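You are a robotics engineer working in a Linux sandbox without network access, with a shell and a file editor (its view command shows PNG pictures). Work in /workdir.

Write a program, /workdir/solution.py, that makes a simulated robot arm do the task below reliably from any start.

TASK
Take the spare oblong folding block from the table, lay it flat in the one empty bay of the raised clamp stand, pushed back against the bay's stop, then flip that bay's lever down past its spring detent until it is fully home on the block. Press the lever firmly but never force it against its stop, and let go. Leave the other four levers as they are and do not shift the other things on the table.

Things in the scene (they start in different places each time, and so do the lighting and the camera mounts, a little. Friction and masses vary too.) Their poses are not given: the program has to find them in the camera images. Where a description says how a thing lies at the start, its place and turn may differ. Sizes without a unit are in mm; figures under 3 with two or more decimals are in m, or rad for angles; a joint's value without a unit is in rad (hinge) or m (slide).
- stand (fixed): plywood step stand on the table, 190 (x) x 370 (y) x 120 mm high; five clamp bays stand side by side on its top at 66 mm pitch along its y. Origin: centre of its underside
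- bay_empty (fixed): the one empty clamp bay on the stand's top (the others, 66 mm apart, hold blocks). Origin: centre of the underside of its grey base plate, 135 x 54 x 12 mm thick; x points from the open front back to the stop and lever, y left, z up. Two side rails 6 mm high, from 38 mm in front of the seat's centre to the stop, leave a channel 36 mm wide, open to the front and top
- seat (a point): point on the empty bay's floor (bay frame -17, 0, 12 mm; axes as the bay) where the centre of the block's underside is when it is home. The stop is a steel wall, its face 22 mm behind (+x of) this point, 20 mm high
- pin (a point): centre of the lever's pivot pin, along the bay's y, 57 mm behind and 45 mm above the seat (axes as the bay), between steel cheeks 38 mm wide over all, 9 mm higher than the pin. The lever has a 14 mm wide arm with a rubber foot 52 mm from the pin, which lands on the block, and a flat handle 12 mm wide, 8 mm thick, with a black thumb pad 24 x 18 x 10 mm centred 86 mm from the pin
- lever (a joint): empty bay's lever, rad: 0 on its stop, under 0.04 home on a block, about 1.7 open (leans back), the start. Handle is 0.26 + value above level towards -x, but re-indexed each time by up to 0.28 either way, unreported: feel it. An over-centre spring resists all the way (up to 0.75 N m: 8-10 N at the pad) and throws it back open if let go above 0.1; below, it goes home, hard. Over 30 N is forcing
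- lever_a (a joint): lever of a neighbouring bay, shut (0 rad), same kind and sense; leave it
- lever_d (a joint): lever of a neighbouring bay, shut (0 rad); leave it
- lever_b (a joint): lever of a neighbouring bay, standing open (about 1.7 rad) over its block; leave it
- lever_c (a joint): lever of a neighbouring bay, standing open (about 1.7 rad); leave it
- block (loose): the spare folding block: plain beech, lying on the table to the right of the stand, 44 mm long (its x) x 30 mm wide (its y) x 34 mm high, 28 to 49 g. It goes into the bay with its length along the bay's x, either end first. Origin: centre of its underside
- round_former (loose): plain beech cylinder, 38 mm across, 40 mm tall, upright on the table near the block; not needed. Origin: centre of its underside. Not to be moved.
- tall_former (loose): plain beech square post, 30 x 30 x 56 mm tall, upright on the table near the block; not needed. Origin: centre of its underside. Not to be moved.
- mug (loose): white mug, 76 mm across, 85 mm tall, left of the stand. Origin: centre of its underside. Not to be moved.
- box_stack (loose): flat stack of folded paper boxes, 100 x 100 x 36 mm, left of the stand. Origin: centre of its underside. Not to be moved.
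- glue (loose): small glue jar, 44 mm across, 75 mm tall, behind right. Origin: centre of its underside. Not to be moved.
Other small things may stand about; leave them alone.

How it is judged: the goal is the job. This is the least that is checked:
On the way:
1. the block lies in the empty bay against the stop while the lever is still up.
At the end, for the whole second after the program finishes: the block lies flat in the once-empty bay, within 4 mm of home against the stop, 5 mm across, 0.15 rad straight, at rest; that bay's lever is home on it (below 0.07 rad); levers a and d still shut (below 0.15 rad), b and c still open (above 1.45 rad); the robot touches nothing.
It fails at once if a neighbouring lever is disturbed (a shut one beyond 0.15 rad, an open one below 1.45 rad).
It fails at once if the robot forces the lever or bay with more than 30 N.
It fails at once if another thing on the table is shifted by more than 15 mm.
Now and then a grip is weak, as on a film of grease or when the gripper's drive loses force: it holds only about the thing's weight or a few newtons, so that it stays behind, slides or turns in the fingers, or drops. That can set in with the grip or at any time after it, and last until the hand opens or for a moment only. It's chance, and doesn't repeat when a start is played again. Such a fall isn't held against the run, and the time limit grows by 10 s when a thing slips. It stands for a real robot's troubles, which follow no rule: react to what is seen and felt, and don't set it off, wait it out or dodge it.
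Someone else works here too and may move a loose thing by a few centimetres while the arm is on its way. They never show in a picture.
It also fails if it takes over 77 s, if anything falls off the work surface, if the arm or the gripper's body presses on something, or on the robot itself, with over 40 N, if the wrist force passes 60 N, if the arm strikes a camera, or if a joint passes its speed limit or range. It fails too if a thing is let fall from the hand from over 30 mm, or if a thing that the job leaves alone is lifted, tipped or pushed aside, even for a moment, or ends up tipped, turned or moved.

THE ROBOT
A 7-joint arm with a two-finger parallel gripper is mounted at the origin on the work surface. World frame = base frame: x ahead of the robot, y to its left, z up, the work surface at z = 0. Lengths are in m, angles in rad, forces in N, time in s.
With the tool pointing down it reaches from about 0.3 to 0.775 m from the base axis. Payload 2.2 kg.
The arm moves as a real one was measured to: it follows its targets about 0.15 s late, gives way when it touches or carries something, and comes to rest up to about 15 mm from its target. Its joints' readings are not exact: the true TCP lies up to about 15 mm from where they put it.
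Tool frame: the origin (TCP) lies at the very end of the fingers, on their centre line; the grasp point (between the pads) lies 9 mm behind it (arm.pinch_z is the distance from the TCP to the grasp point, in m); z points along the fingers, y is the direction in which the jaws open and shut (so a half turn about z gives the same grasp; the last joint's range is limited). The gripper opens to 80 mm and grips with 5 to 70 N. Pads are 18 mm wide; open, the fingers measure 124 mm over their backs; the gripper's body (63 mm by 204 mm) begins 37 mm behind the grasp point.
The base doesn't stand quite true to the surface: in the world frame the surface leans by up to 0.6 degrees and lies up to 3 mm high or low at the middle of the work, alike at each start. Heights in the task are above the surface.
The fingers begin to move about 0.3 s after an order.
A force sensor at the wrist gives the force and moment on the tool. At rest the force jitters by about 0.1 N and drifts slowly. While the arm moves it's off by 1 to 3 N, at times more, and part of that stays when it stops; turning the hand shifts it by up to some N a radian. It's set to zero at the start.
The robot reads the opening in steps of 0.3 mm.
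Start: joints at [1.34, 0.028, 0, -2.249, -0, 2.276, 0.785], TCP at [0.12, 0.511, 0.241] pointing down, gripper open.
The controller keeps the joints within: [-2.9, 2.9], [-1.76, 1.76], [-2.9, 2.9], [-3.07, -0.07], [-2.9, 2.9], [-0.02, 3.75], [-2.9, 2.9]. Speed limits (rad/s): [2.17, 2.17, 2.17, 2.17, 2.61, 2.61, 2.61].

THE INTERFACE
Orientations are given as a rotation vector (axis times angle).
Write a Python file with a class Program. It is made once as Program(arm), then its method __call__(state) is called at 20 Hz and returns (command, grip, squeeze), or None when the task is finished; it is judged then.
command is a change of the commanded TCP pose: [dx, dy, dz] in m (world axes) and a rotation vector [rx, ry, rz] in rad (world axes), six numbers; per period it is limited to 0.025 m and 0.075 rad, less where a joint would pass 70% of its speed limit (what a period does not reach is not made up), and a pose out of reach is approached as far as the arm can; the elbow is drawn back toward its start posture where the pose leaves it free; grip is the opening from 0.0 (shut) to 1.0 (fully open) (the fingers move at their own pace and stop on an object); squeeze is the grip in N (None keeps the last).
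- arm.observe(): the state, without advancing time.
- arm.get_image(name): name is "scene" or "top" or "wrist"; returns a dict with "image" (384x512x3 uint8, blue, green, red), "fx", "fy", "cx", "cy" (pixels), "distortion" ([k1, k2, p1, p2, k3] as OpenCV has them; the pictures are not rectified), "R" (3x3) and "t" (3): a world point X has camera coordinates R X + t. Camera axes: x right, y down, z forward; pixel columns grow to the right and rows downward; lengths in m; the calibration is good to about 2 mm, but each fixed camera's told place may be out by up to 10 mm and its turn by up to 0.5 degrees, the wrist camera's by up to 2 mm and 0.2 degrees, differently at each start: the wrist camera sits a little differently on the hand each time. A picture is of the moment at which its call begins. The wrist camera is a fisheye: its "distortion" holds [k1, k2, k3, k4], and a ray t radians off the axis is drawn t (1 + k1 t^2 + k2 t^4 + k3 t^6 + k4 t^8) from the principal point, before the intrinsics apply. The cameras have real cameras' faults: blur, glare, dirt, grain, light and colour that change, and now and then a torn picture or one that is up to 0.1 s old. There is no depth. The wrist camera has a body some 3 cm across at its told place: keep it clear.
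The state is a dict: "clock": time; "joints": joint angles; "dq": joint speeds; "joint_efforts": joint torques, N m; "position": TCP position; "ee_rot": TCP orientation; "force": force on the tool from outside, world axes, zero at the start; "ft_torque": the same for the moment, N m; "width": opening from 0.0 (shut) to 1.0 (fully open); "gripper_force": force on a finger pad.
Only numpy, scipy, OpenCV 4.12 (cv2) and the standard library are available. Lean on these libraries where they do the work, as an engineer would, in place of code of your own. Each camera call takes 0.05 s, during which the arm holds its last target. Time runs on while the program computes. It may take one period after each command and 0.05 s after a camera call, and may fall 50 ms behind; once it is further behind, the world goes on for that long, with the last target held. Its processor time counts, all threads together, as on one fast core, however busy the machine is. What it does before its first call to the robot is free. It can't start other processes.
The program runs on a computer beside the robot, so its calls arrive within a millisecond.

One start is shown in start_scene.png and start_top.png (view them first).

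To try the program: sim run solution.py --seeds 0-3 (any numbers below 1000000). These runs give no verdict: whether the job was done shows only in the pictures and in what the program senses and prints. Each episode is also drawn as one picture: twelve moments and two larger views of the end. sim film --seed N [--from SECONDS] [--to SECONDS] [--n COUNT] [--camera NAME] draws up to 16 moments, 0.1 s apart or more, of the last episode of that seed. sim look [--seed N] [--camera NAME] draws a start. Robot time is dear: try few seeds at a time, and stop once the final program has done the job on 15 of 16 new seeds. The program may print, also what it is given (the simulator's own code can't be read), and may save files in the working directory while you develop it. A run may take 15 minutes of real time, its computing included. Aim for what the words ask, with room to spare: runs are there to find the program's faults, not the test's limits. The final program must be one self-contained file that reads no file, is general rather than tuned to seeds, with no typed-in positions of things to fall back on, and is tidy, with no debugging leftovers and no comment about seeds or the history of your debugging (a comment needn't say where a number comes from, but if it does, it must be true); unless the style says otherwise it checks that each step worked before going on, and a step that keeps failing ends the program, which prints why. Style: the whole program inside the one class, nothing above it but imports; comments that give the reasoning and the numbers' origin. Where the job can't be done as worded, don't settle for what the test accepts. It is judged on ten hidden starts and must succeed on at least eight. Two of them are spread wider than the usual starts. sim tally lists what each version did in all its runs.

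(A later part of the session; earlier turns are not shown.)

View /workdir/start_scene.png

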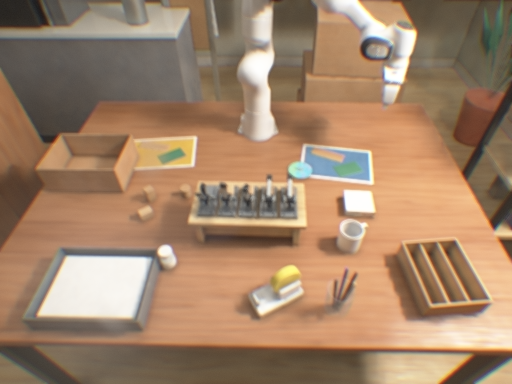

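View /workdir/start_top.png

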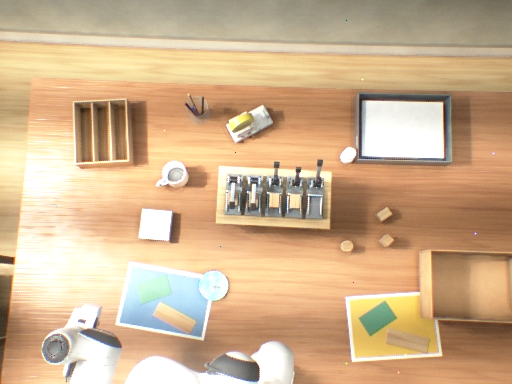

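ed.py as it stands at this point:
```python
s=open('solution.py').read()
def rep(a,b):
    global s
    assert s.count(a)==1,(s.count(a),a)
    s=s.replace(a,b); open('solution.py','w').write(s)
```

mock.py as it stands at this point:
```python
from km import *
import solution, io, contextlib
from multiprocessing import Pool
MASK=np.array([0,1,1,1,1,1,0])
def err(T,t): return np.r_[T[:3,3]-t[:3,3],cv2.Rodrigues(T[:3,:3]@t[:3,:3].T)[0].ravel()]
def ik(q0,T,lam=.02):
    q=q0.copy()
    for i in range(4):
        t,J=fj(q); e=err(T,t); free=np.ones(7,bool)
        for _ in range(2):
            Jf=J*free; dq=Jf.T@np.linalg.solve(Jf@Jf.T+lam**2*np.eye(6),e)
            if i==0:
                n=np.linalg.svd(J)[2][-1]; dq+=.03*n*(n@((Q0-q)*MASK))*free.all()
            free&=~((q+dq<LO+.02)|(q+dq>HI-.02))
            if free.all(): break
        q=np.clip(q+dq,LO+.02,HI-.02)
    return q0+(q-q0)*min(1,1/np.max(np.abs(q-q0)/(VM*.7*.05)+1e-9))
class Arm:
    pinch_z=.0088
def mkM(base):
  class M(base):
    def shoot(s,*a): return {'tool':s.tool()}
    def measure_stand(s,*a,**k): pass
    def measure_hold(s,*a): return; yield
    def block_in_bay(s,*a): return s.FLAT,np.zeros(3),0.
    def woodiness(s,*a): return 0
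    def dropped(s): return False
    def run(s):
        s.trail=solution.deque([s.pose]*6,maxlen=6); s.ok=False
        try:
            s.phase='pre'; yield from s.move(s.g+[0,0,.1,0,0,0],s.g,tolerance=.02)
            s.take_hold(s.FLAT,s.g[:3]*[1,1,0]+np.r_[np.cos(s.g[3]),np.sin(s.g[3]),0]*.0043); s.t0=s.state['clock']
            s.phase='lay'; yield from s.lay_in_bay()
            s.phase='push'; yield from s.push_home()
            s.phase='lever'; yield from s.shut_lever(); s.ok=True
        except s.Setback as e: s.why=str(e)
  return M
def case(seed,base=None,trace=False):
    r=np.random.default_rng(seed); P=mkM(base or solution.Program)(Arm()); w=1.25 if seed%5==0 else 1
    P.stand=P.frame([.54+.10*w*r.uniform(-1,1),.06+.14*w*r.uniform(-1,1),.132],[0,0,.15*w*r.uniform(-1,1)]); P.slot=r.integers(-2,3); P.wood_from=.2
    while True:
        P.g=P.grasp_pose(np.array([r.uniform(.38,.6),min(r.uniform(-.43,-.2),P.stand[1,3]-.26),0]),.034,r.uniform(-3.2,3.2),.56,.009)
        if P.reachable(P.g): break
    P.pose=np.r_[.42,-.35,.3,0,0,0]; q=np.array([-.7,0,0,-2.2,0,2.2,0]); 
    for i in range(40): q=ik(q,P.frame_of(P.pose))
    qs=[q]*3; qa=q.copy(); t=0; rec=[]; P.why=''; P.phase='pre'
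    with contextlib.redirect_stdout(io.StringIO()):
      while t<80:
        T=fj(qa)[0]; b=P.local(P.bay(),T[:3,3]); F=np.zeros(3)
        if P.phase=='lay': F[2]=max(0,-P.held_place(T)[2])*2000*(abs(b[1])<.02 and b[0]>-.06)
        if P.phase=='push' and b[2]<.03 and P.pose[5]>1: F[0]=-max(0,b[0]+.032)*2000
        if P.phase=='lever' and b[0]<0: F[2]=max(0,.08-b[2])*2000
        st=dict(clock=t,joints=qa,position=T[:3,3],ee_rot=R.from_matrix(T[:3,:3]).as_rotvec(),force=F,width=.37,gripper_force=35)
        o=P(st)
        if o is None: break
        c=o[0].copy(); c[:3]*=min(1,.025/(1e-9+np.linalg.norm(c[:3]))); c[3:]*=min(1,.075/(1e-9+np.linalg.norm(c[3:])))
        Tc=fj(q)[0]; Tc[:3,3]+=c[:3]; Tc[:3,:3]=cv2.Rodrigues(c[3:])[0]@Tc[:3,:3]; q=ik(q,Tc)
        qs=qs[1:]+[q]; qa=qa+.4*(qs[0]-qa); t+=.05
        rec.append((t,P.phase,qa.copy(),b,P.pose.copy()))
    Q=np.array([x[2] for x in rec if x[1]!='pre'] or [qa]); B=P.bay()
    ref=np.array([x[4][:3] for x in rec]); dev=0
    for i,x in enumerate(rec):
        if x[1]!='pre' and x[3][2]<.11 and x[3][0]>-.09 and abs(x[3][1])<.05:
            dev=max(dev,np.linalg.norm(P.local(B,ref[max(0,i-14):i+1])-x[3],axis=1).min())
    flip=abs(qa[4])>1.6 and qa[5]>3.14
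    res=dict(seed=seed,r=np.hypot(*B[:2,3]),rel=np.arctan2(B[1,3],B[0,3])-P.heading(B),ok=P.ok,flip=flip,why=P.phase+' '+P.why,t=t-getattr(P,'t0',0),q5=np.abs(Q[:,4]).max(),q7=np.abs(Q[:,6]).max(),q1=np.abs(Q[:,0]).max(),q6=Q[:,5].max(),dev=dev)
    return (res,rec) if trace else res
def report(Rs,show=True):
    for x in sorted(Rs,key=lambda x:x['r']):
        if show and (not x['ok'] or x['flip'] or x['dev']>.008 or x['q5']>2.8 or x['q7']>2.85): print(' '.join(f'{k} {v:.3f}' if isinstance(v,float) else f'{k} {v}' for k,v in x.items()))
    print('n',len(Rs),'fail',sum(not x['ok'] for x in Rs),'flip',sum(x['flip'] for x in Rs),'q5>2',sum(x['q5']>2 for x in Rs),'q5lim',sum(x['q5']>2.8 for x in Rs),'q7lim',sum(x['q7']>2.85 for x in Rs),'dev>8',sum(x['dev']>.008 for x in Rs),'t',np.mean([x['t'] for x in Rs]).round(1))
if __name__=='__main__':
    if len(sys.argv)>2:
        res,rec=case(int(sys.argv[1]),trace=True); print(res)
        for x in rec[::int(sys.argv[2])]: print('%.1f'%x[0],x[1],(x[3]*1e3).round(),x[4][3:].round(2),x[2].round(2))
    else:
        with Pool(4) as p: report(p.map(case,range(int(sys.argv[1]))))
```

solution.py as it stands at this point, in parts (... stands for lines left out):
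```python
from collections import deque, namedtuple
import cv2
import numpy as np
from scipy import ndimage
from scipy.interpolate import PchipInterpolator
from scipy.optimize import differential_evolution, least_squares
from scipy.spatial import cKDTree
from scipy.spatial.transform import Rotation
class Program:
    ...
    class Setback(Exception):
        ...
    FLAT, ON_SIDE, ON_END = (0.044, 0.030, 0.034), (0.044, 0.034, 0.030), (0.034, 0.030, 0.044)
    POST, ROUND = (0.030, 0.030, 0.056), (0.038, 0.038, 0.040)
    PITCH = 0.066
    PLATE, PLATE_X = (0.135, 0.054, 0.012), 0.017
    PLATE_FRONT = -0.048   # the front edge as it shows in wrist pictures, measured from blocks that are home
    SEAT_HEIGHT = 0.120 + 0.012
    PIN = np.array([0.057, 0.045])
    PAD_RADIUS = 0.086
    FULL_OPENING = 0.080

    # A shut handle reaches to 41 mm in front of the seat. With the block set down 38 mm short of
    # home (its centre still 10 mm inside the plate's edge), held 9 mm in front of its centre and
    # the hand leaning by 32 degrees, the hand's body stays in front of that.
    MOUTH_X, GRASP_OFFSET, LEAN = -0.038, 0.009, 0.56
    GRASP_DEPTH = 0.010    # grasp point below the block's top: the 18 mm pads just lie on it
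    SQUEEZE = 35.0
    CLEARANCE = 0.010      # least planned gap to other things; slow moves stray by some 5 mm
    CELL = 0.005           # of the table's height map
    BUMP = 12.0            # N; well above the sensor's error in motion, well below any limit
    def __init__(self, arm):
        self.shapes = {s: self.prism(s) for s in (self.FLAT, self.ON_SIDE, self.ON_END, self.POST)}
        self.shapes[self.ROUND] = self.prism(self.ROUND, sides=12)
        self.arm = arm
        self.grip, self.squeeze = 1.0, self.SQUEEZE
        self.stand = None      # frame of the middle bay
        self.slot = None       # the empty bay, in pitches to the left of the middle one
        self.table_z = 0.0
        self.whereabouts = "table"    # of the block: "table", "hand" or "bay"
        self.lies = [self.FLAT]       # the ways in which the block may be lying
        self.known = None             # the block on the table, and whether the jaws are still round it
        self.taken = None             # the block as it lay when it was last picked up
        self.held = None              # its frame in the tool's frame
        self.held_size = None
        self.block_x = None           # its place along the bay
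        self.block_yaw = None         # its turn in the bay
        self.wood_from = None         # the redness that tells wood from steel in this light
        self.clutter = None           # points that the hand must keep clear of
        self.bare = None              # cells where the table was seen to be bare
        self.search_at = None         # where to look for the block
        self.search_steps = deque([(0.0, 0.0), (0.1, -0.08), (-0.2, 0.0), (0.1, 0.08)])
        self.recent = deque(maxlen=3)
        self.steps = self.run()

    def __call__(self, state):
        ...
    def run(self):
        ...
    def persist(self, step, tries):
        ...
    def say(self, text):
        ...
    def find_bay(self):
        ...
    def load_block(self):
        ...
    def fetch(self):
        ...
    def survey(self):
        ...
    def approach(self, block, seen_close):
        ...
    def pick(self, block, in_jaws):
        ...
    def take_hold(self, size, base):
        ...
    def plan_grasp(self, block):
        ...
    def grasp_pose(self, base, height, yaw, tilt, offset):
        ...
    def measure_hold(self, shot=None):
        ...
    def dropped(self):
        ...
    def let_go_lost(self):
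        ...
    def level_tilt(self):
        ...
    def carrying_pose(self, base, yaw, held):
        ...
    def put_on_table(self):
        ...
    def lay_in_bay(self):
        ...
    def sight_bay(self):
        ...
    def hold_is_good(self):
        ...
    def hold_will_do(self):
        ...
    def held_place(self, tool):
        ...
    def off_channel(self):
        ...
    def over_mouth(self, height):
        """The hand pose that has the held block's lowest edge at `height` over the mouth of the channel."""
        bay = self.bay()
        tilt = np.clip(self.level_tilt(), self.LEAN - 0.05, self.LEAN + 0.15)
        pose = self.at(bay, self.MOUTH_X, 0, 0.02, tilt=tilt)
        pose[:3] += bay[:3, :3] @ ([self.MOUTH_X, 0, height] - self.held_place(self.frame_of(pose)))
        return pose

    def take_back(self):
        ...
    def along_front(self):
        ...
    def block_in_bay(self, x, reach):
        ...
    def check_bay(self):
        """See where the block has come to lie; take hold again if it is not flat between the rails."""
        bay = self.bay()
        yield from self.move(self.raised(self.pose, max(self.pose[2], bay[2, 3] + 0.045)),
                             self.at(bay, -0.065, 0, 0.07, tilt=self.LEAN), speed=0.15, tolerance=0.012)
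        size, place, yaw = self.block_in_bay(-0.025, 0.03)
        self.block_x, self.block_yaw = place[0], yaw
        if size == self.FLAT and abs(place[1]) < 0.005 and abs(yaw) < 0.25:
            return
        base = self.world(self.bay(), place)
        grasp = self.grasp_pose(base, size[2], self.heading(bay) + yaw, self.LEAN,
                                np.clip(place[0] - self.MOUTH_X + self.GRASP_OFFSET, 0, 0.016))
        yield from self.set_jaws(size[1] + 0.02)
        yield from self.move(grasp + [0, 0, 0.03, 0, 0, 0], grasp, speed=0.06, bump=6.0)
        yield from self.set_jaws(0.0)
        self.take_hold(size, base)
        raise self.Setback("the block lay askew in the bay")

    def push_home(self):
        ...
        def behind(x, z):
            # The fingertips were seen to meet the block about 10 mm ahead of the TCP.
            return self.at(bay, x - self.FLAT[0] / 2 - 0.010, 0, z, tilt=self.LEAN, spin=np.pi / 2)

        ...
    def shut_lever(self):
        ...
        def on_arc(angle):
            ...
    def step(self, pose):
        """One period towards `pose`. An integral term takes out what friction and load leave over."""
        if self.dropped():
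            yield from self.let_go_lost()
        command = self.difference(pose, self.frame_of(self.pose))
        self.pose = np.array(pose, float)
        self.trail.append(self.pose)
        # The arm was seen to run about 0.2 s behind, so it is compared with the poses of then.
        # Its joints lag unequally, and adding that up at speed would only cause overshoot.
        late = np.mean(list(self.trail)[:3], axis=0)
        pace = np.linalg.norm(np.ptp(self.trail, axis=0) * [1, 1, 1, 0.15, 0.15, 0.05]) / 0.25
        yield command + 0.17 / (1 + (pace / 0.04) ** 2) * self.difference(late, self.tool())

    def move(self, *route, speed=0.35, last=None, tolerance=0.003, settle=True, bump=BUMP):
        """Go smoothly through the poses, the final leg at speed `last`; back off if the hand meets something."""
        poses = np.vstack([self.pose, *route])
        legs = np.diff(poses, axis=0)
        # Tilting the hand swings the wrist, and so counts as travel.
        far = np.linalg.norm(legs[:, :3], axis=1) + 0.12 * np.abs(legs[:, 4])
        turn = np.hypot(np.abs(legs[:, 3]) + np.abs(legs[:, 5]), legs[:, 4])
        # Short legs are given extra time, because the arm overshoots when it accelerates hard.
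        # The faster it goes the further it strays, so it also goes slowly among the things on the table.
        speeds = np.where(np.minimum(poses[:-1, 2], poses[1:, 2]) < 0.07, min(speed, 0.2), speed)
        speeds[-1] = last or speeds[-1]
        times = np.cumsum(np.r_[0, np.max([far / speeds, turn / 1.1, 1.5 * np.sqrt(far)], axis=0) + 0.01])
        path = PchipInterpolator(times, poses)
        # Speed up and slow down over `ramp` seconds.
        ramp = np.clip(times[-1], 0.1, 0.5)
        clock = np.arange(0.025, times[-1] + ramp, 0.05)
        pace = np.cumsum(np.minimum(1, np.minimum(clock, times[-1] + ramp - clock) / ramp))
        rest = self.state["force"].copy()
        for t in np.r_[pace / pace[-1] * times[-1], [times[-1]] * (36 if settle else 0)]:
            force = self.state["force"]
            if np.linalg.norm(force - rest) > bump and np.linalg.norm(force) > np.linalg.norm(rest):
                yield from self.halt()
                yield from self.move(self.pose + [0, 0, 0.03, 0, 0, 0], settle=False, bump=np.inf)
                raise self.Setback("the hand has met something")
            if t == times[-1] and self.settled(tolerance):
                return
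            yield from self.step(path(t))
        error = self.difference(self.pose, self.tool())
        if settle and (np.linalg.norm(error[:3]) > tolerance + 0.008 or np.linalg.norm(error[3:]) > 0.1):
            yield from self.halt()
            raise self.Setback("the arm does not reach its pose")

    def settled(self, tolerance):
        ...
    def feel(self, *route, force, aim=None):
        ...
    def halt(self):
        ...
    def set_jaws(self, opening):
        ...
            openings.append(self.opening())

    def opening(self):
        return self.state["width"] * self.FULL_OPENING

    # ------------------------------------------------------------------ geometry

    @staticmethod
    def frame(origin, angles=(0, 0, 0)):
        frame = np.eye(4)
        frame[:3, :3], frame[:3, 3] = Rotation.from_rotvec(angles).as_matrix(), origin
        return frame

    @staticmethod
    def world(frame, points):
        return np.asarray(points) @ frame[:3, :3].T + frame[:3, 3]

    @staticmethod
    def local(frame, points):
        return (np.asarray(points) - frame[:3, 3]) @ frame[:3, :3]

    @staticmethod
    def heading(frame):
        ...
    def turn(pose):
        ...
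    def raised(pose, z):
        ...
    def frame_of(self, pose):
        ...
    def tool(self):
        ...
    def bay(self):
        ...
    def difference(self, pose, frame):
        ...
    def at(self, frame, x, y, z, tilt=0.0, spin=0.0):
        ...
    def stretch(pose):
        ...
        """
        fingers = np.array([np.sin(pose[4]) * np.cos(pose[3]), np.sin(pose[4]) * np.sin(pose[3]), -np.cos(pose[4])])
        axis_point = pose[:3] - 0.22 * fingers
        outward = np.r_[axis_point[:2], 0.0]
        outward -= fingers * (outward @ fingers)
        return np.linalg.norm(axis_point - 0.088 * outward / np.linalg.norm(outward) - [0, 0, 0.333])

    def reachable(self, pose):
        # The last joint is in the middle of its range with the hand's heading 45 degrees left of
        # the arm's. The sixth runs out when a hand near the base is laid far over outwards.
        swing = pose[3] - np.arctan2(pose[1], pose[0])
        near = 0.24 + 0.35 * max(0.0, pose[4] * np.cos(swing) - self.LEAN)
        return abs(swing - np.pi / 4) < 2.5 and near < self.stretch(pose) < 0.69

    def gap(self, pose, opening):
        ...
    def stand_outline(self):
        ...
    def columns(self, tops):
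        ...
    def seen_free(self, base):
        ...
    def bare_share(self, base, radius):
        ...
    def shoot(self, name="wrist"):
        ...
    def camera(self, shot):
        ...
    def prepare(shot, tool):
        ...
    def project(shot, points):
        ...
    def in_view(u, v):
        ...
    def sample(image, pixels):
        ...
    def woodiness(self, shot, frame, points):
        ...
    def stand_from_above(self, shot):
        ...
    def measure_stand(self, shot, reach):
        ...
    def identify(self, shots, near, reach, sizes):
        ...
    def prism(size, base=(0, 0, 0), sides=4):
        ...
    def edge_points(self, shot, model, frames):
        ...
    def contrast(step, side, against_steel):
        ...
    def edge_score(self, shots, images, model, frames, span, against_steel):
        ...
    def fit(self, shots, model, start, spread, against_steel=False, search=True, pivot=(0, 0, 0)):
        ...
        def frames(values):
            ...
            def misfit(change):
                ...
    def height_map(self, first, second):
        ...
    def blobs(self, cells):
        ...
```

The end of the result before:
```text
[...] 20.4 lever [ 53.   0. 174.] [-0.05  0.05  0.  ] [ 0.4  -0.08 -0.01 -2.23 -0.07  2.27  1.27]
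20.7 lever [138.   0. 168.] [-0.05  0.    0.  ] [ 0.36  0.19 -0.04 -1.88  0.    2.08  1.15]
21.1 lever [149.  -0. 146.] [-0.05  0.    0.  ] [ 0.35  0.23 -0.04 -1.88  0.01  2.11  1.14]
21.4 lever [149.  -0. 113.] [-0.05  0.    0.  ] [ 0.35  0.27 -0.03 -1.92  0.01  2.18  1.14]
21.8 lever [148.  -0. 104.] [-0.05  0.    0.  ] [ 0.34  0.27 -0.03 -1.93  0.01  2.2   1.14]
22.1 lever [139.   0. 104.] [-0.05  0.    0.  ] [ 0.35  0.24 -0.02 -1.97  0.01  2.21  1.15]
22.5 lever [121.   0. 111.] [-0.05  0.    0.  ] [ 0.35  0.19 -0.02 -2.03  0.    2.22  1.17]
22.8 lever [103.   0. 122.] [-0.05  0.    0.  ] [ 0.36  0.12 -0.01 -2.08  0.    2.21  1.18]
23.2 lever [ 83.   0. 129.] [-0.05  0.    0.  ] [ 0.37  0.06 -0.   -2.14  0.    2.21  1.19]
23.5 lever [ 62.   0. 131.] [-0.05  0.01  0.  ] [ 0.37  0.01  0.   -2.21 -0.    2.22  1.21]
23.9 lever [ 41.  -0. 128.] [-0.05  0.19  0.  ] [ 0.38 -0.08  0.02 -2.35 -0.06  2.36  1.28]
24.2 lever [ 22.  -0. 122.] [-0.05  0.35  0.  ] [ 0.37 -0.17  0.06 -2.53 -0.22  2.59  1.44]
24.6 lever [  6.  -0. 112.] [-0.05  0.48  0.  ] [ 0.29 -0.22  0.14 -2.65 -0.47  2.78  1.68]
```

```bash
cd /workdir && cp solution.py keep/v52.py && cat > e1.py <<'EOF'
from ed import *
rep('''        command = self.difference(pose, self.frame_of(self.pose))
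        self.pose = np.array(pose, float)
''','''        before = self.frame_of(self.pose)
        self.roll = self.steer_wrist(self.difference(pose, before))
        command = self.difference(pose, before)
        self.pose = np.array(pose, float)
''')
rep('''    def move(self, *route,''','''    def steer_wrist(self, command):
        """Return the sideways roll of the hand that keeps the wrist from turning over during `command`.

        A leaning hand can be nearly in line with the forearm. There the fifth joint whirls round,
        and if it gets past a quarter turn with the sixth bent backwards, the wrist stays upside down.
        """
        fifth, sixth = self.joints_ahead()[4:6]
        axis = np.r_[0, 0, 0, np.cos(self.pose[3]), np.sin(self.pose[3]), 0]
        by_command, by_roll = self.joint_steps(np.c_[command, axis])[4]
        change = -0.1 * self.roll
        if sixth > self.S6 and abs(fifth) > self.S5:
            excess = max(0.0, (by_command + by_roll * change) * np.sign(fifth) + self.SG * (abs(fifth) - self.S5))
            change -= excess * np.sign(fifth) * by_roll / (by_roll ** 2 + 1)
        return self.roll + np.clip(np.clip(self.roll + change, -self.roll_room, self.roll_room) - self.roll, -0.02, 0.02)

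    S6, S5, SG, PACE = 3.25, 0.6, 0.05, 0.5

    def move(self, *route,''')
rep('''        for t in np.r_[pace / pace[-1] * times[-1], [times[-1]] * (36 if settle else 0)]:
            force = self.state["force"]
''','''        marks = np.r_[0, pace / pace[-1] * times[-1]]
        period = 0.0
        while period < len(pace) + (36 if settle else 0):
            # What the controller cuts off for the joints' speed is lost, so slow down before it has to.
            ahead = path(np.interp(period + 1, range(len(marks)), marks))
            share = np.abs(self.joint_steps(self.difference(ahead, self.frame_of(self.pose)))).max() / (0.05 * 2.17)
            period += self.PACE / max(share, self.PACE)
            t = np.interp(period, range(len(marks)), marks)
            force = self.state["force"]
''')
rep('''    @staticmethod
    def turn(pose):
        return Rotation.from_euler("ZYZ", [pose[3], -pose[4], pose[5]]) * Rotation.from_rotvec([np.pi, 0, 0])
''','''    def turn(self, pose):
        return (Rotation.from_euler("ZXY", [pose[3], self.roll, -pose[4]])
                * Rotation.from_euler("ZX", [pose[5], np.pi]))
''')
rep('''    def reachable(self, pose):''','''    def joints_ahead(self):
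        """About where the joints' targets are, which run 0.2 s ahead of the arm."""
        return self.state["joints"] + 0.2 * self.state["dq"]

    def joint_steps(self, command):
        """The least joint motion that carries out a command."""
        frame, axes, origins = np.eye(4), [], []
        for (a, d, twist), angle in zip(self.LINKS, self.joints_ahead()):
            frame = frame @ self.frame([a, 0, 0], [twist * np.pi / 2, 0, 0]) @ self.frame([0, 0, d], [0, 0, angle])
            axes.append(frame[:3, 2])
            origins.append(frame[:3, 3])
        jacobian = np.c_[np.cross(axes, self.world(frame, [0, 0, 0.22]) - origins), axes].T
        return jacobian.T @ np.linalg.solve(jacobian @ jacobian.T + 0.02 ** 2 * np.eye(6), command)

    def reachable(self, pose):''')
rep('''    FULL_OPENING = 0.080
''','''    FULL_OPENING = 0.080
    # The joint limits are those of a Franka arm, and its links (a, d, quarter turns of twist) match the readings.
    LINKS = [(0, 0.333, 0), (0, 0, -1), (0, 0.316, 1), (0.0825, 0, 1), (-0.0825, 0.384, -1), (0, 0, 1), (0.088, 0, 1)]
''')
rep('''        self.stand = None      # frame''','''        self.roll, self.roll_room = 0.0, 0.0    # of the hand, and how much of it there is room for
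        self.stand = None      # frame''')
rep('''        bay = self.bay()

        def behind(x, z):''','''        bay = self.bay()
        # The hand turns whichever way the last joint has more room.
        spin = np.copysign(np.pi / 2, self.state["joints"][6])
        self.roll_room = self.RR

        def behind(x, z):''')
rep('tilt=self.LEAN, spin=np.pi / 2)','tilt=self.LEAN, spin=spin)')
rep('S6, S5, SG, PACE = 3.25, 0.6, 0.05, 0.5','S6, S5, SG, PACE, RR = 3.25, 0.6, 0.05, 0.5, 0.12')
EOF
python e1.py
python - <<'EOF'
s=open('mock.py').read()
s=s.replace("qs=[q]*3; qa=q.copy();","qs=[q]*3; qa=q.copy(); dq=0*q; lam=r.choice([.005,.02,.04]); lag=r.uniform(.33,.5,7);")
s=s.replace("joints=qa,","joints=qa,dq=dq,").replace("q=ik(q,Tc)","q=ik(q,Tc,lam)").replace("qa=qa+.4*(qs[0]-qa);","dq=lag*(qs[0]-qa)/.05; qa=qa+dq*.05;")
s=s.replace("P.pose.copy()))","P.pose.copy(),P.roll))").replace("x[2].round(2))","x[2].round(2),'%.2f'%x[5])")
s=s.replace("""        if x[1]!='pre' and x[3][2]<.11 and x[3][0]>-.09 and abs(x[3][1])<.05:
            dev=max(dev,np.linalg.norm(P.local(B,ref[max(0,i-14):i+1])-x[3],axis=1).min())""","""        if x[1]!='pre' and x[3][2]<.11 and x[3][0]>-.09 and abs(x[3][1])<.05:
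            d=np.linalg.norm(P.local(B,ref[max(0,i-14):i+1])-x[3],axis=1).min()
            if d>dev: dev=d; when='%s%.1f'%(x[1],x[0])""").replace("dev=0\n","dev=0; when=''\n").replace("dev=dev)","dev=dev,when=when,roll=max(abs(x[5]) for x in rec))")
s=s.replace("x['dev']>.008 or x['q5']>2.8 or x['q7']>2.85)","x['dev']>.014 or x['q5']>2.6)").replace("'dev>8',sum(x['dev']>.008","'dev>12',sum(x['dev']>.012")
s=s.replace("class Arm:","import os\nfor kv in os.environ.get('P','').split():\n    k,v=kv.split('='); setattr(solution.Program,k,float(v))\nclass Arm:")
open('mock.py','w').write(s)
EOF
export OMP_NUM_THREADS=1; time python mock.py 300; P="RR=0" python mock.py 300 | tail -1
```

```text
seed 230 r 0.442 rel -0.302 ok False flip False why push the block is not home against the stop t 17.650 q5 2.022 q7 1.787 q1 1.008 q6 3.111 dev 0.005 when lay7.2 roll 0.000
seed 85 r 0.443 rel 0.279 ok True flip False why lever  t 27.050 q5 2.008 q7 2.877 q1 1.090 q6 3.213 dev 0.040 when lay9.3 roll 0.000
seed 285 r 0.447 rel -0.388 ok False flip False why push the block is not home against the stop t 18.150 q5 1.201 q7 2.873 q1 1.250 q6 3.413 dev 0.007 when lay9.7 roll 0.031
seed 162 r 0.454 rel 0.070 ok False flip False why push the block is not home against the stop t 18.850 q5 2.038 q7 2.842 q1 2.456 q6 3.178 dev 0.011 when lay10.0 roll 0.000
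seed 195 r 0.456 rel -0.444 ok False flip False why push the block is not home against the stop t 18.850 q5 1.754 q7 2.877 q1 0.836 q6 2.994 dev 0.003 when push20.7 roll 0.000
seed 32 r 0.470 rel 0.067 ok True flip False why lever  t 25.500 q5 2.002 q7 2.485 q1 2.867 q6 3.598 dev 0.015 when lay7.0 roll 0.000
seed 127 r 0.473 rel 0.296 ok True flip False why lever  t 26.300 q5 1.972 q7 2.880 q1 0.501 q6 3.391 dev 0.019 when lay8.8 roll 0.000
seed 136 r 0.475 rel -0.153 ok False flip False why push the block is not home against the stop t 18.300 q5 2.323 q7 2.068 q1 0.940 q6 3.212 dev 0.012 when lay8.3 roll 0.000
seed 65 r 0.476 rel 0.476 ok True flip False why lever  t 26.500 q5 1.688 q7 2.851 q1 1.059 q6 2.971 dev 0.044 when lay9.5 roll 0.000
seed 182 r 0.480 rel 0.165 ok True flip False why lever  t 26.500 q5 0.765 q7 1.395 q1 1.631 q6 3.490 dev 0.020 when push10.7 roll 0.001
seed 12 r 0.481 rel 0.205 ok True flip False why lever  t 27.600 q5 0.746 q7 1.567 q1 1.634 q6 3.495 dev 0.021 when push12.4 roll 0.000
seed 291 r 0.484 rel -0.096 ok True flip False why lever  t 27.550 q5 0.742 q7 2.746 q1 1.024 q6 3.526 dev 0.016 when lay9.6 roll 0.045
seed 149 r 0.484 rel 0.344 ok True flip False why lever  t 24.100 q5 1.364 q7 2.106 q1 1.374 q6 3.418 dev 0.017 when lay6.3 roll 0.000
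seed 36 r 0.488 rel 0.221 ok True flip False why lever  t 27.100 q5 1.148 q7 1.754 q1 1.444 q6 3.494 dev 0.020 when push11.2 roll 0.017
seed 75 r 0.489 rel -0.325 ok False flip False why push the block is not home against the stop t 16.750 q5 1.906 q7 1.281 q1 1.125 q6 3.446 dev 0.007 when lay6.2 roll 0.000
seed 233 r 0.489 rel 0.423 ok True flip False why lever  t 24.050 q5 1.491 q7 2.235 q1 1.315 q6 3.354 dev 0.018 when lay6.2 roll 0.002
seed 241 r 0.491 rel -0.166 ok False flip False why push the block is not home against the stop t 16.200 q5 2.282 q7 1.610 q1 0.874 q6 3.170 dev 0.004 when lay5.9 roll 0.000
seed 2 r 0.492 rel -0.087 ok True flip False why lever  t 27.850 q5 0.791 q7 2.879 q1 0.980 q6 3.543 dev 0.020 when push16.2 roll 0.120
seed 187 r 0.493 rel -0.099 ok False flip False why push the block is not home against the stop t 16.600 q5 2.534 q7 1.504 q1 0.870 q6 3.249 dev 0.006 when lay6.6 roll 0.004
seed 30 r 0.494 rel 0.357 ok True flip False why lever  t 25.600 q5 1.831 q7 2.867 q1 0.482 q6 3.072 dev 0.019 when lay8.1 roll 0.000
seed 71 r 0.496 rel -0.074 ok False flip False why push the block is not home against the stop t 16.400 q5 2.651 q7 1.541 q1 1.089 q6 3.276 dev 0.010 when lay5.9 roll 0.070
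seed 156 r 0.498 rel -0.314 ok False flip False why push the block is not home against the stop t 18.150 q5 0.857 q7 2.880 q1 1.378 q6 3.436 dev 0.011 when lay9.9 roll 0.000
seed 173 r 0.501 rel 0.462 ok True flip False why lever  t 26.350 q5 1.138 q7 2.285 q1 1.277 q6 3.325 dev 0.019 when lay8.4 roll 0.012
seed 266 r 0.504 rel -0.287 ok False flip False why push the block is not home against the stop t 17.050 q5 1.960 q7 2.134 q1 0.601 q6 3.517 dev 0.010 when lay8.2 roll 0.000
seed 250 r 0.509 rel 0.519 ok True flip False why lever  t 26.500 q5 1.562 q7 2.684 q1 2.535 q6 3.251 dev 0.051 when lay11.2 roll 0.000
seed 132 r 0.509 rel 0.354 ok True flip False why lever  t 24.300 q5 1.170 q7 2.186 q1 1.365 q6 3.399 dev 0.016 when push12.1 roll 0.000
seed 263 r 0.510 rel 0.035 ok False flip True why push the arm does not reach its pose t 18.700 q5 2.879 q7 1.976 q1 2.880 q6 3.730 dev 0.027 when push20.3 roll 0.120
seed 35 r 0.511 rel -0.202 ok False flip False why push the block is not home against the stop t 16.300 q5 2.134 q7 1.516 q1 0.946 q6 3.130 dev 0.004 when lay6.4 roll 0.000
seed 90 r 0.512 rel 0.106 ok True flip False why lever  t 28.450 q5 0.999 q7 1.634 q1 1.993 q6 3.517 dev 0.030 when push15.4 roll 0.093
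seed 22 r 0.513 rel -0.052 ok False flip False why push the block is not home against the stop t 18.850 q5 2.269 q7 2.618 q1 0.753 q6 3.529 dev 0.015 when lay9.0 roll 0.120
seed 202 r 0.516 rel -0.136 ok False flip False why push the block is not home against the stop t 16.500 q5 2.292 q7 1.511 q1 0.935 q6 3.192 dev 0.006 when lay5.8 roll 0.000
seed 207 r 0.516 rel 0.261 ok True flip False why lever  t 26.700 q5 1.161 q7 2.071 q1 1.549 q6 3.455 dev 0.018 when push13.4 roll 0.000
seed 261 r 0.516 rel -0.089 ok False flip False why push the block is not home against the stop t 17.950 q5 2.463 q7 2.846 q1 0.635 q6 3.237 dev 0.019 when lay8.6 roll 0.000
seed 168 r 0.518 rel -0.358 ok False flip False why push the block is not home against the stop t 15.950 q5 1.788 q7 1.199 q1 1.377 q6 3.457 dev 0.014 when lay5.5 roll 0.000
seed 18 r 0.518 rel 0.172 ok True flip False why lever  t 25.750 q5 1.106 q7 1.918 q1 1.951 q6 3.492 dev 0.015 when push11.0 roll 0.034
seed 24 r 0.518 rel -0.214 ok False flip False why push the block is not home against the stop t 18.350 q5 2.075 q7 2.195 q1 0.683 q6 3.115 dev 0.009 when lay8.6 roll 0.000
seed 48 r 0.520 rel -0.091 ok False flip False why push the block is not home against the stop t 17.150 q5 2.443 q7 1.474 q1 0.783 q6 3.237 dev 0.012 when lay5.8 roll 0.000
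seed 67 r 0.523 rel 0.037 ok True flip False why lever  t 26.050 q5 1.183 q7 2.777 q1 0.783 q6 3.508 dev 0.017 when push13.0 roll 0.006
seed 83 r 0.523 rel -0.297 ok False flip False why push the block is not home against the stop t 17.450 q5 1.881 q7 2.367 q1 0.769 q6 3.044 dev 0.003 when lay8.9 roll 0.000
seed 265 r 0.523 rel -0.405 ok False flip False why push the block is not home against the stop t 18.250 q5 1.697 q7 2.869 q1 0.881 q6 2.974 dev 0.008 when lay9.6 roll 0.000
seed 78 r 0.526 rel 0.079 ok True flip False why lever  t 25.450 q5 1.056 q7 1.609 q1 2.105 q6 3.631 dev 0.016 when lay6.8 roll 0.073
seed 81 r 0.527 rel -0.163 ok False flip False why push the block is not home against the stop t 16.400 q5 2.160 q7 1.555 q1 0.463 q6 3.159 dev 0.008 when lay6.5 roll 0.000
seed 39 r 0.533 rel 0.119 ok True flip False why lever  t 27.150 q5 1.036 q7 1.770 q1 2.167 q6 3.498 dev 0.018 when push14.6 roll 0.055
seed 130 r 0.536 rel -0.092 ok False flip False why push the block is not home against the stop t 16.900 q5 2.325 q7 1.650 q1 0.972 q6 3.215 dev 0.007 when push18.2 roll 0.000
seed 290 r 0.536 rel -0.278 ok False flip False why push the block is not home against the stop t 16.350 q5 1.878 q7 1.649 q1 0.932 q6 3.059 dev 0.004 when lay6.1 roll 0.000
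seed 26 r 0.536 rel -0.020 ok True flip False why lever  t 24.950 q5 0.823 q7 1.291 q1 1.080 q6 3.493 dev 0.016 when lay6.7 roll 0.081
seed 33 r 0.537 rel -0.097 ok False flip False why push the block is not home against the stop t 17.050 q5 2.304 q7 1.740 q1 0.879 q6 3.209 dev 0.007 when lay7.5 roll 0.000
seed 38 r 0.537 rel -0.085 ok False flip False why push the block is not home against the stop t 16.600 q5 2.320 q7 1.671 q1 0.682 q6 3.222 dev 0.014 when lay6.6 roll 0.000
seed 54 r 0.538 rel 0.499 ok True flip False why lever  t 25.200 q5 1.572 q7 2.296 q1 1.387 q6 3.244 dev 0.015 when lay7.5 roll 0.000
seed 189 r 0.539 rel 0.059 ok True flip False why lever  t 27.400 q5 0.792 q7 2.871 q1 0.856 q6 3.494 dev 0.019 when lay10.8 roll 0.024
seed 254 r 0.543 rel -0.195 ok False flip False why push the block is not home against the stop t 17.700 q5 2.033 q7 2.291 q1 0.659 q6 3.118 dev 0.011 when lay8.9 roll 0.000
seed 151 r 0.544 rel -0.146 ok False flip False why push the block is not home against the stop t 16.150 q5 2.137 q7 1.478 q1 1.042 q6 3.322 dev 0.006 when push16.8 roll 0.000
seed 165 r 0.546 rel -0.183 ok False flip False why push the block is not home against the stop t 17.850 q5 2.029 q7 2.436 q1 0.411 q6 3.127 dev 0.004 when lay9.4 roll 0.000
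seed 160 r 0.548 rel -0.020 ok False flip False why push the block is not home against the stop t 18.650 q5 2.348 q7 1.820 q1 0.700 q6 3.414 dev 0.013 when push20.0 roll 0.080
seed 193 r 0.550 rel -0.198 ok False flip False why push the block is not home against the stop t 16.150 q5 2.083 q7 1.755 q1 0.552 q6 3.120 dev 0.003 when push16.9 roll 0.000
seed 169 r 0.552 rel 0.256 ok True flip False why lever  t 26.000 q5 1.092 q7 2.004 q1 1.921 q6 3.418 dev 0.018 when push14.6 roll 0.004
seed 177 r 0.555 rel -0.254 ok False flip False why push the block is not home against the stop t 16.250 q5 1.857 q7 1.224 q1 0.963 q6 3.089 dev 0.003 when push16.7 roll 0.000
seed 126 r 0.556 rel 0.732 ok True flip False why lever  t 26.100 q5 1.022 q7 2.454 q1 1.252 q6 3.052 dev 0.020 when push15.1 roll 0.000
seed 237 r 0.557 rel -0.257 ok False flip False why push the block is not home against the stop t 16.050 q5 1.854 q7 1.482 q1 1.004 q6 3.092 dev 0.012 when lay5.8 roll 0.000
seed 145 r 0.558 rel -0.059 ok False flip False why push the block is not home against the stop t 18.750 q5 2.224 q7 2.748 q1 0.849 q6 3.310 dev 0.005 when lay9.9 roll 0.000
seed 69 r 0.560 rel 0.011 ok True flip False why lever  t 24.600 q5 1.658 q7 1.614 q1 0.665 q6 3.463 dev 0.020 when lay6.5 roll 0.000
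seed 92 r 0.563 rel -0.060 ok True flip False why lever  t 25.200 q5 1.619 q7 1.542 q1 2.063 q6 3.461 dev 0.020 when push18.2 roll 0.115
seed 221 r 0.564 rel -0.367 ok False flip False why push the block is not home against the stop t 17.800 q5 1.653 q7 2.580 q1 0.761 q6 3.336 dev 0.005 when lay10.1 roll 0.000
seed 89 r 0.564 rel -0.062 ok True flip False why lever  t 26.550 q5 1.306 q7 1.801 q1 1.976 q6 3.458 dev 0.018 when push19.6 roll 0.035
seed 73 r 0.564 rel 0.314 ok True flip False why lever  t 26.500 q5 1.074 q7 2.278 q1 1.934 q6 3.365 dev 0.016 when push15.6 roll 0.004
seed 282 r 0.566 rel -0.121 ok False flip False why push the block is not home against the stop t 18.650 q5 2.070 q7 2.880 q1 0.643 q6 3.209 dev 0.004 when lay9.9 roll 0.000
seed 135 r 0.568 rel -0.295 ok False flip False why push the block is not home against the stop t 15.950 q5 1.754 q7 1.461 q1 0.860 q6 3.065 dev 0.010 when lay5.8 roll 0.000
seed 252 r 0.568 rel -0.206 ok False flip False why push the block is not home against the stop t 16.950 q5 1.889 q7 1.803 q1 0.847 q6 3.136 dev 0.005 when push18.2 roll 0.000
seed 212 r 0.569 rel -0.224 ok False flip False why push the block is not home against the stop t 16.600 q5 1.870 q7 1.696 q1 0.911 q6 3.118 dev 0.005 when lay7.1 roll 0.000
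seed 259 r 0.569 rel -0.150 ok False flip False why push the block is not home against the stop t 16.150 q5 1.997 q7 1.533 q1 0.873 q6 3.191 dev 0.007 when lay5.7 roll 0.000
seed 107 r 0.570 rel -0.022 ok True flip False why lever  t 23.900 q5 0.800 q7 0.794 q1 1.163 q6 3.460 dev 0.014 when push15.9 roll 0.040
seed 121 r 0.570 rel 0.141 ok True flip False why lever  t 24.600 q5 1.051 q7 1.681 q1 2.167 q6 3.613 dev 0.015 when push17.3 roll 0.033
seed 224 r 0.570 rel -0.284 ok False flip False why push the block is not home against the stop t 17.750 q5 1.753 q7 2.844 q1 0.592 q6 3.065 dev 0.007 when lay8.8 roll 0.000
seed 62 r 0.571 rel 0.027 ok True flip False why lever  t 27.600 q5 1.948 q7 2.550 q1 1.929 q6 3.472 dev 0.028 when push19.8 roll 0.041
seed 148 r 0.572 rel -0.057 ok True flip False why lever  t 26.250 q5 0.726 q7 2.104 q1 1.228 q6 3.444 dev 0.027 when push20.1 roll 0.069
seed 228 r 0.573 rel -0.035 ok True flip False why lever  t 24.950 q5 1.156 q7 1.193 q1 1.991 q6 3.459 dev 0.018 when push18.1 roll 0.049
seed 56 r 0.576 rel -0.162 ok False flip False why push the block is not home against the stop t 16.600 q5 1.942 q7 1.483 q1 1.020 q6 3.201 dev 0.006 when push16.7 roll 0.000
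seed 43 r 0.577 rel -0.089 ok True flip False why lever  t 25.850 q5 0.763 q7 1.729 q1 2.208 q6 3.436 dev 0.015 when push18.6 roll 0.088
seed 267 r 0.578 rel -0.276 ok False flip False why push the block is not home against the stop t 15.700 q5 1.754 q7 1.537 q1 0.747 q6 3.084 dev 0.006 when lay5.6 roll 0.000
seed 219 r 0.578 rel -0.090 ok False flip False why push the block is not home against the stop t 18.950 q5 2.055 q7 2.846 q1 0.698 q6 3.214 dev 0.011 when lay10.5 roll 0.000
seed 190 r 0.580 rel -0.447 ok False flip False why push the block is not home against the stop t 15.700 q5 1.502 q7 1.343 q1 0.980 q6 2.962 dev 0.007 when lay6.0 roll 0.000
seed 52 r 0.582 rel 0.249 ok True flip False why lever  t 27.150 q5 2.212 q7 2.880 q1 2.115 q6 3.383 dev 0.030 when push20.9 roll 0.004
seed 284 r 0.585 rel -0.274 ok False flip False why push the block is not home against the stop t 15.950 q5 1.716 q7 1.561 q1 0.977 q6 3.101 dev 0.002 when push16.4 roll 0.000
seed 123 r 0.586 rel -0.141 ok False flip False why push the block is not home against the stop t 17.850 q5 1.929 q7 2.338 q1 0.720 q6 3.298 dev 0.005 when lay9.8 roll 0.000
seed 114 r 0.587 rel -0.049 ok True flip False why lever  t 24.650 q5 0.703 q7 0.830 q1 1.197 q6 3.566 dev 0.018 when push16.3 roll 0.018
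seed 47 r 0.587 rel 0.009 ok True flip False why lever  t 25.800 q5 0.703 q7 2.743 q1 0.444 q6 3.434 dev 0.019 when lay9.1 roll 0.050
seed 154 r 0.588 rel 0.383 ok True flip False why lever  t 24.600 q5 1.568 q7 2.548 q1 0.988 q6 2.979 dev 0.015 when lay6.3 roll 0.000
seed 140 r 0.588 rel -0.015 ok True flip False why lever  t 26.350 q5 0.834 q7 1.380 q1 1.211 q6 3.504 dev 0.026 when push18.3 roll 0.066
seed 240 r 0.590 rel -0.089 ok True flip False why lever  t 25.700 q5 0.807 q7 2.668 q1 2.182 q6 3.417 dev 0.015 when push14.5 roll 0.000
seed 166 r 0.596 rel -0.228 ok False flip False why push the block is not home against the stop t 16.100 q5 1.757 q7 1.297 q1 1.050 q6 3.432 dev 0.009 when lay6.0 roll 0.003
seed 292 r 0.596 rel -0.091 ok True flip False why lever  t 25.900 q5 0.648 q7 1.727 q1 1.768 q6 3.410 dev 0.022 when push19.2 roll 0.000
seed 178 r 0.596 rel 0.036 ok True flip False why lever  t 25.450 q5 1.060 q7 2.003 q1 0.848 q6 3.428 dev 0.014 when lay8.9 roll 0.060
seed 225 r 0.597 rel -0.344 ok False flip False why push the block is not home against the stop t 16.350 q5 1.584 q7 1.442 q1 0.671 q6 3.577 dev 0.005 when lay7.3 roll 0.000
seed 21 r 0.601 rel -0.023 ok True flip False why lever  t 24.800 q5 0.541 q7 0.998 q1 0.712 q6 3.633 dev 0.026 when push12.2 roll 0.000
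seed 163 r 0.606 rel -0.140 ok True flip False why lever  t 25.550 q5 0.603 q7 1.216 q1 1.966 q6 3.639 dev 0.029 when push13.1 roll 0.000
seed 17 r 0.609 rel 0.034 ok True flip False why lever  t 24.650 q5 2.309 q7 1.501 q1 0.464 q6 3.410 dev 0.016 when lay7.6 roll 0.045
seed 80 r 0.609 rel -0.005 ok True flip False why lever  t 24.350 q5 0.603 q7 1.377 q1 1.011 q6 3.401 dev 0.016 when push12.3 roll 0.013
seed 180 r 0.610 rel 0.404 ok True flip False why lever  t 25.400 q5 0.976 q7 2.472 q1 2.273 q6 3.427 dev 0.021 when lay9.5 roll 0.000
seed 42 r 0.615 rel -0.252 ok False flip False why push the block is not home against the stop t 16.650 q5 1.587 q7 1.924 q1 0.762 q6 3.272 dev 0.006 when lay7.6 roll 0.013
seed 208 r 0.620 rel 0.055 ok True flip False why lever  t 25.550 q5 0.919 q7 1.965 q1 0.609 q6 3.395 dev 0.020 when lay8.9 roll 0.054
seed 122 r 0.622 rel -0.228 ok False flip False why push the block is not home against the stop t 17.100 q5 1.574 q7 1.718 q1 0.851 q6 3.262 dev 0.017 when lay7.7 roll 0.002
seed 51 r 0.627 rel -0.022 ok True flip False why lever  t 23.300 q5 0.826 q7 1.026 q1 1.120 q6 3.374 dev 0.023 when push11.3 roll 0.000
seed 220 r 0.628 rel -0.127 ok True flip False why lever  t 24.550 q5 1.115 q7 1.524 q1 0.968 q6 3.356 dev 0.024 when push12.1 roll 0.000
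seed 72 r 0.633 rel -0.257 ok False flip False why push the block is not home against the stop t 15.750 q5 1.389 q7 1.395 q1 0.983 q6 3.253 dev 0.015 when lay5.8 roll 0.000
seed 205 r 0.633 rel 0.031 ok True flip False why lever  t 24.200 q5 1.053 q7 1.321 q1 1.351 q6 3.381 dev 0.019 when lay6.3 roll 0.023
seed 217 r 0.636 rel 0.232 ok True flip False why lever  t 24.850 q5 1.522 q7 2.217 q1 0.780 q6 3.139 dev 0.015 when lay7.6 roll 0.000
seed 170 r 0.640 rel 0.110 ok True flip False why lever  t 25.850 q5 1.079 q7 1.777 q1 0.896 q6 3.339 dev 0.018 when lay7.5 roll 0.040
seed 206 r 0.640 rel -0.309 ok False flip False why push the block is not home against the stop t 16.950 q5 1.380 q7 2.103 q1 0.623 q6 3.155 dev 0.012 when lay8.5 roll 0.000
seed 197 r 0.642 rel 0.130 ok True flip False why lever  t 27.100 q5 1.067 q7 2.879 q1 0.809 q6 3.334 dev 0.022 when lay10.5 roll 0.047
seed 119 r 0.644 rel 0.100 ok True flip False why lever  t 26.650 q5 0.888 q7 1.635 q1 1.035 q6 3.340 dev 0.020 when lay6.3 roll 0.030
seed 79 r 0.645 rel -0.323 ok False flip False why push the block is not home against the stop t 16.000 q5 1.726 q7 1.562 q1 0.921 q6 3.178 dev 0.008 when lay6.1 roll 0.000
seed 110 r 0.655 rel 0.120 ok True flip False why lever  t 24.200 q5 0.993 q7 1.715 q1 1.028 q6 3.331 dev 0.015 when lay6.0 roll 0.039
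seed 31 r 0.656 rel -0.350 ok False flip False why push the block is not home against the stop t 16.900 q5 1.249 q7 2.391 q1 0.729 q6 3.455 dev 0.010 when lay9.3 roll 0.000
seed 118 r 0.708 rel 0.526 ok False flip False why lever the arm does not reach its pose t 22.100 q5 1.020 q7 2.222 q1 1.042 q6 2.907 dev 0.018 when lever23.7 roll 0.000
seed 275 r 0.731 rel 0.590 ok False flip False why lever the arm does not reach its pose t 20.100 q5 0.906 q7 2.191 q1 0.794 q6 3.497 dev 0.058 when lever21.2 roll 0.000
n 300 fail 57 flip 1 q5>2 48 q5lim 1 q7lim 46 dev>12 86 t 23.8
n 300 fail 57 flip 0 q5>2 51 q5lim 0 q7lim 46 dev>12 86 t 23.8

real	1m11.378s
user	4m39.117s
sys	0m0.104s
```

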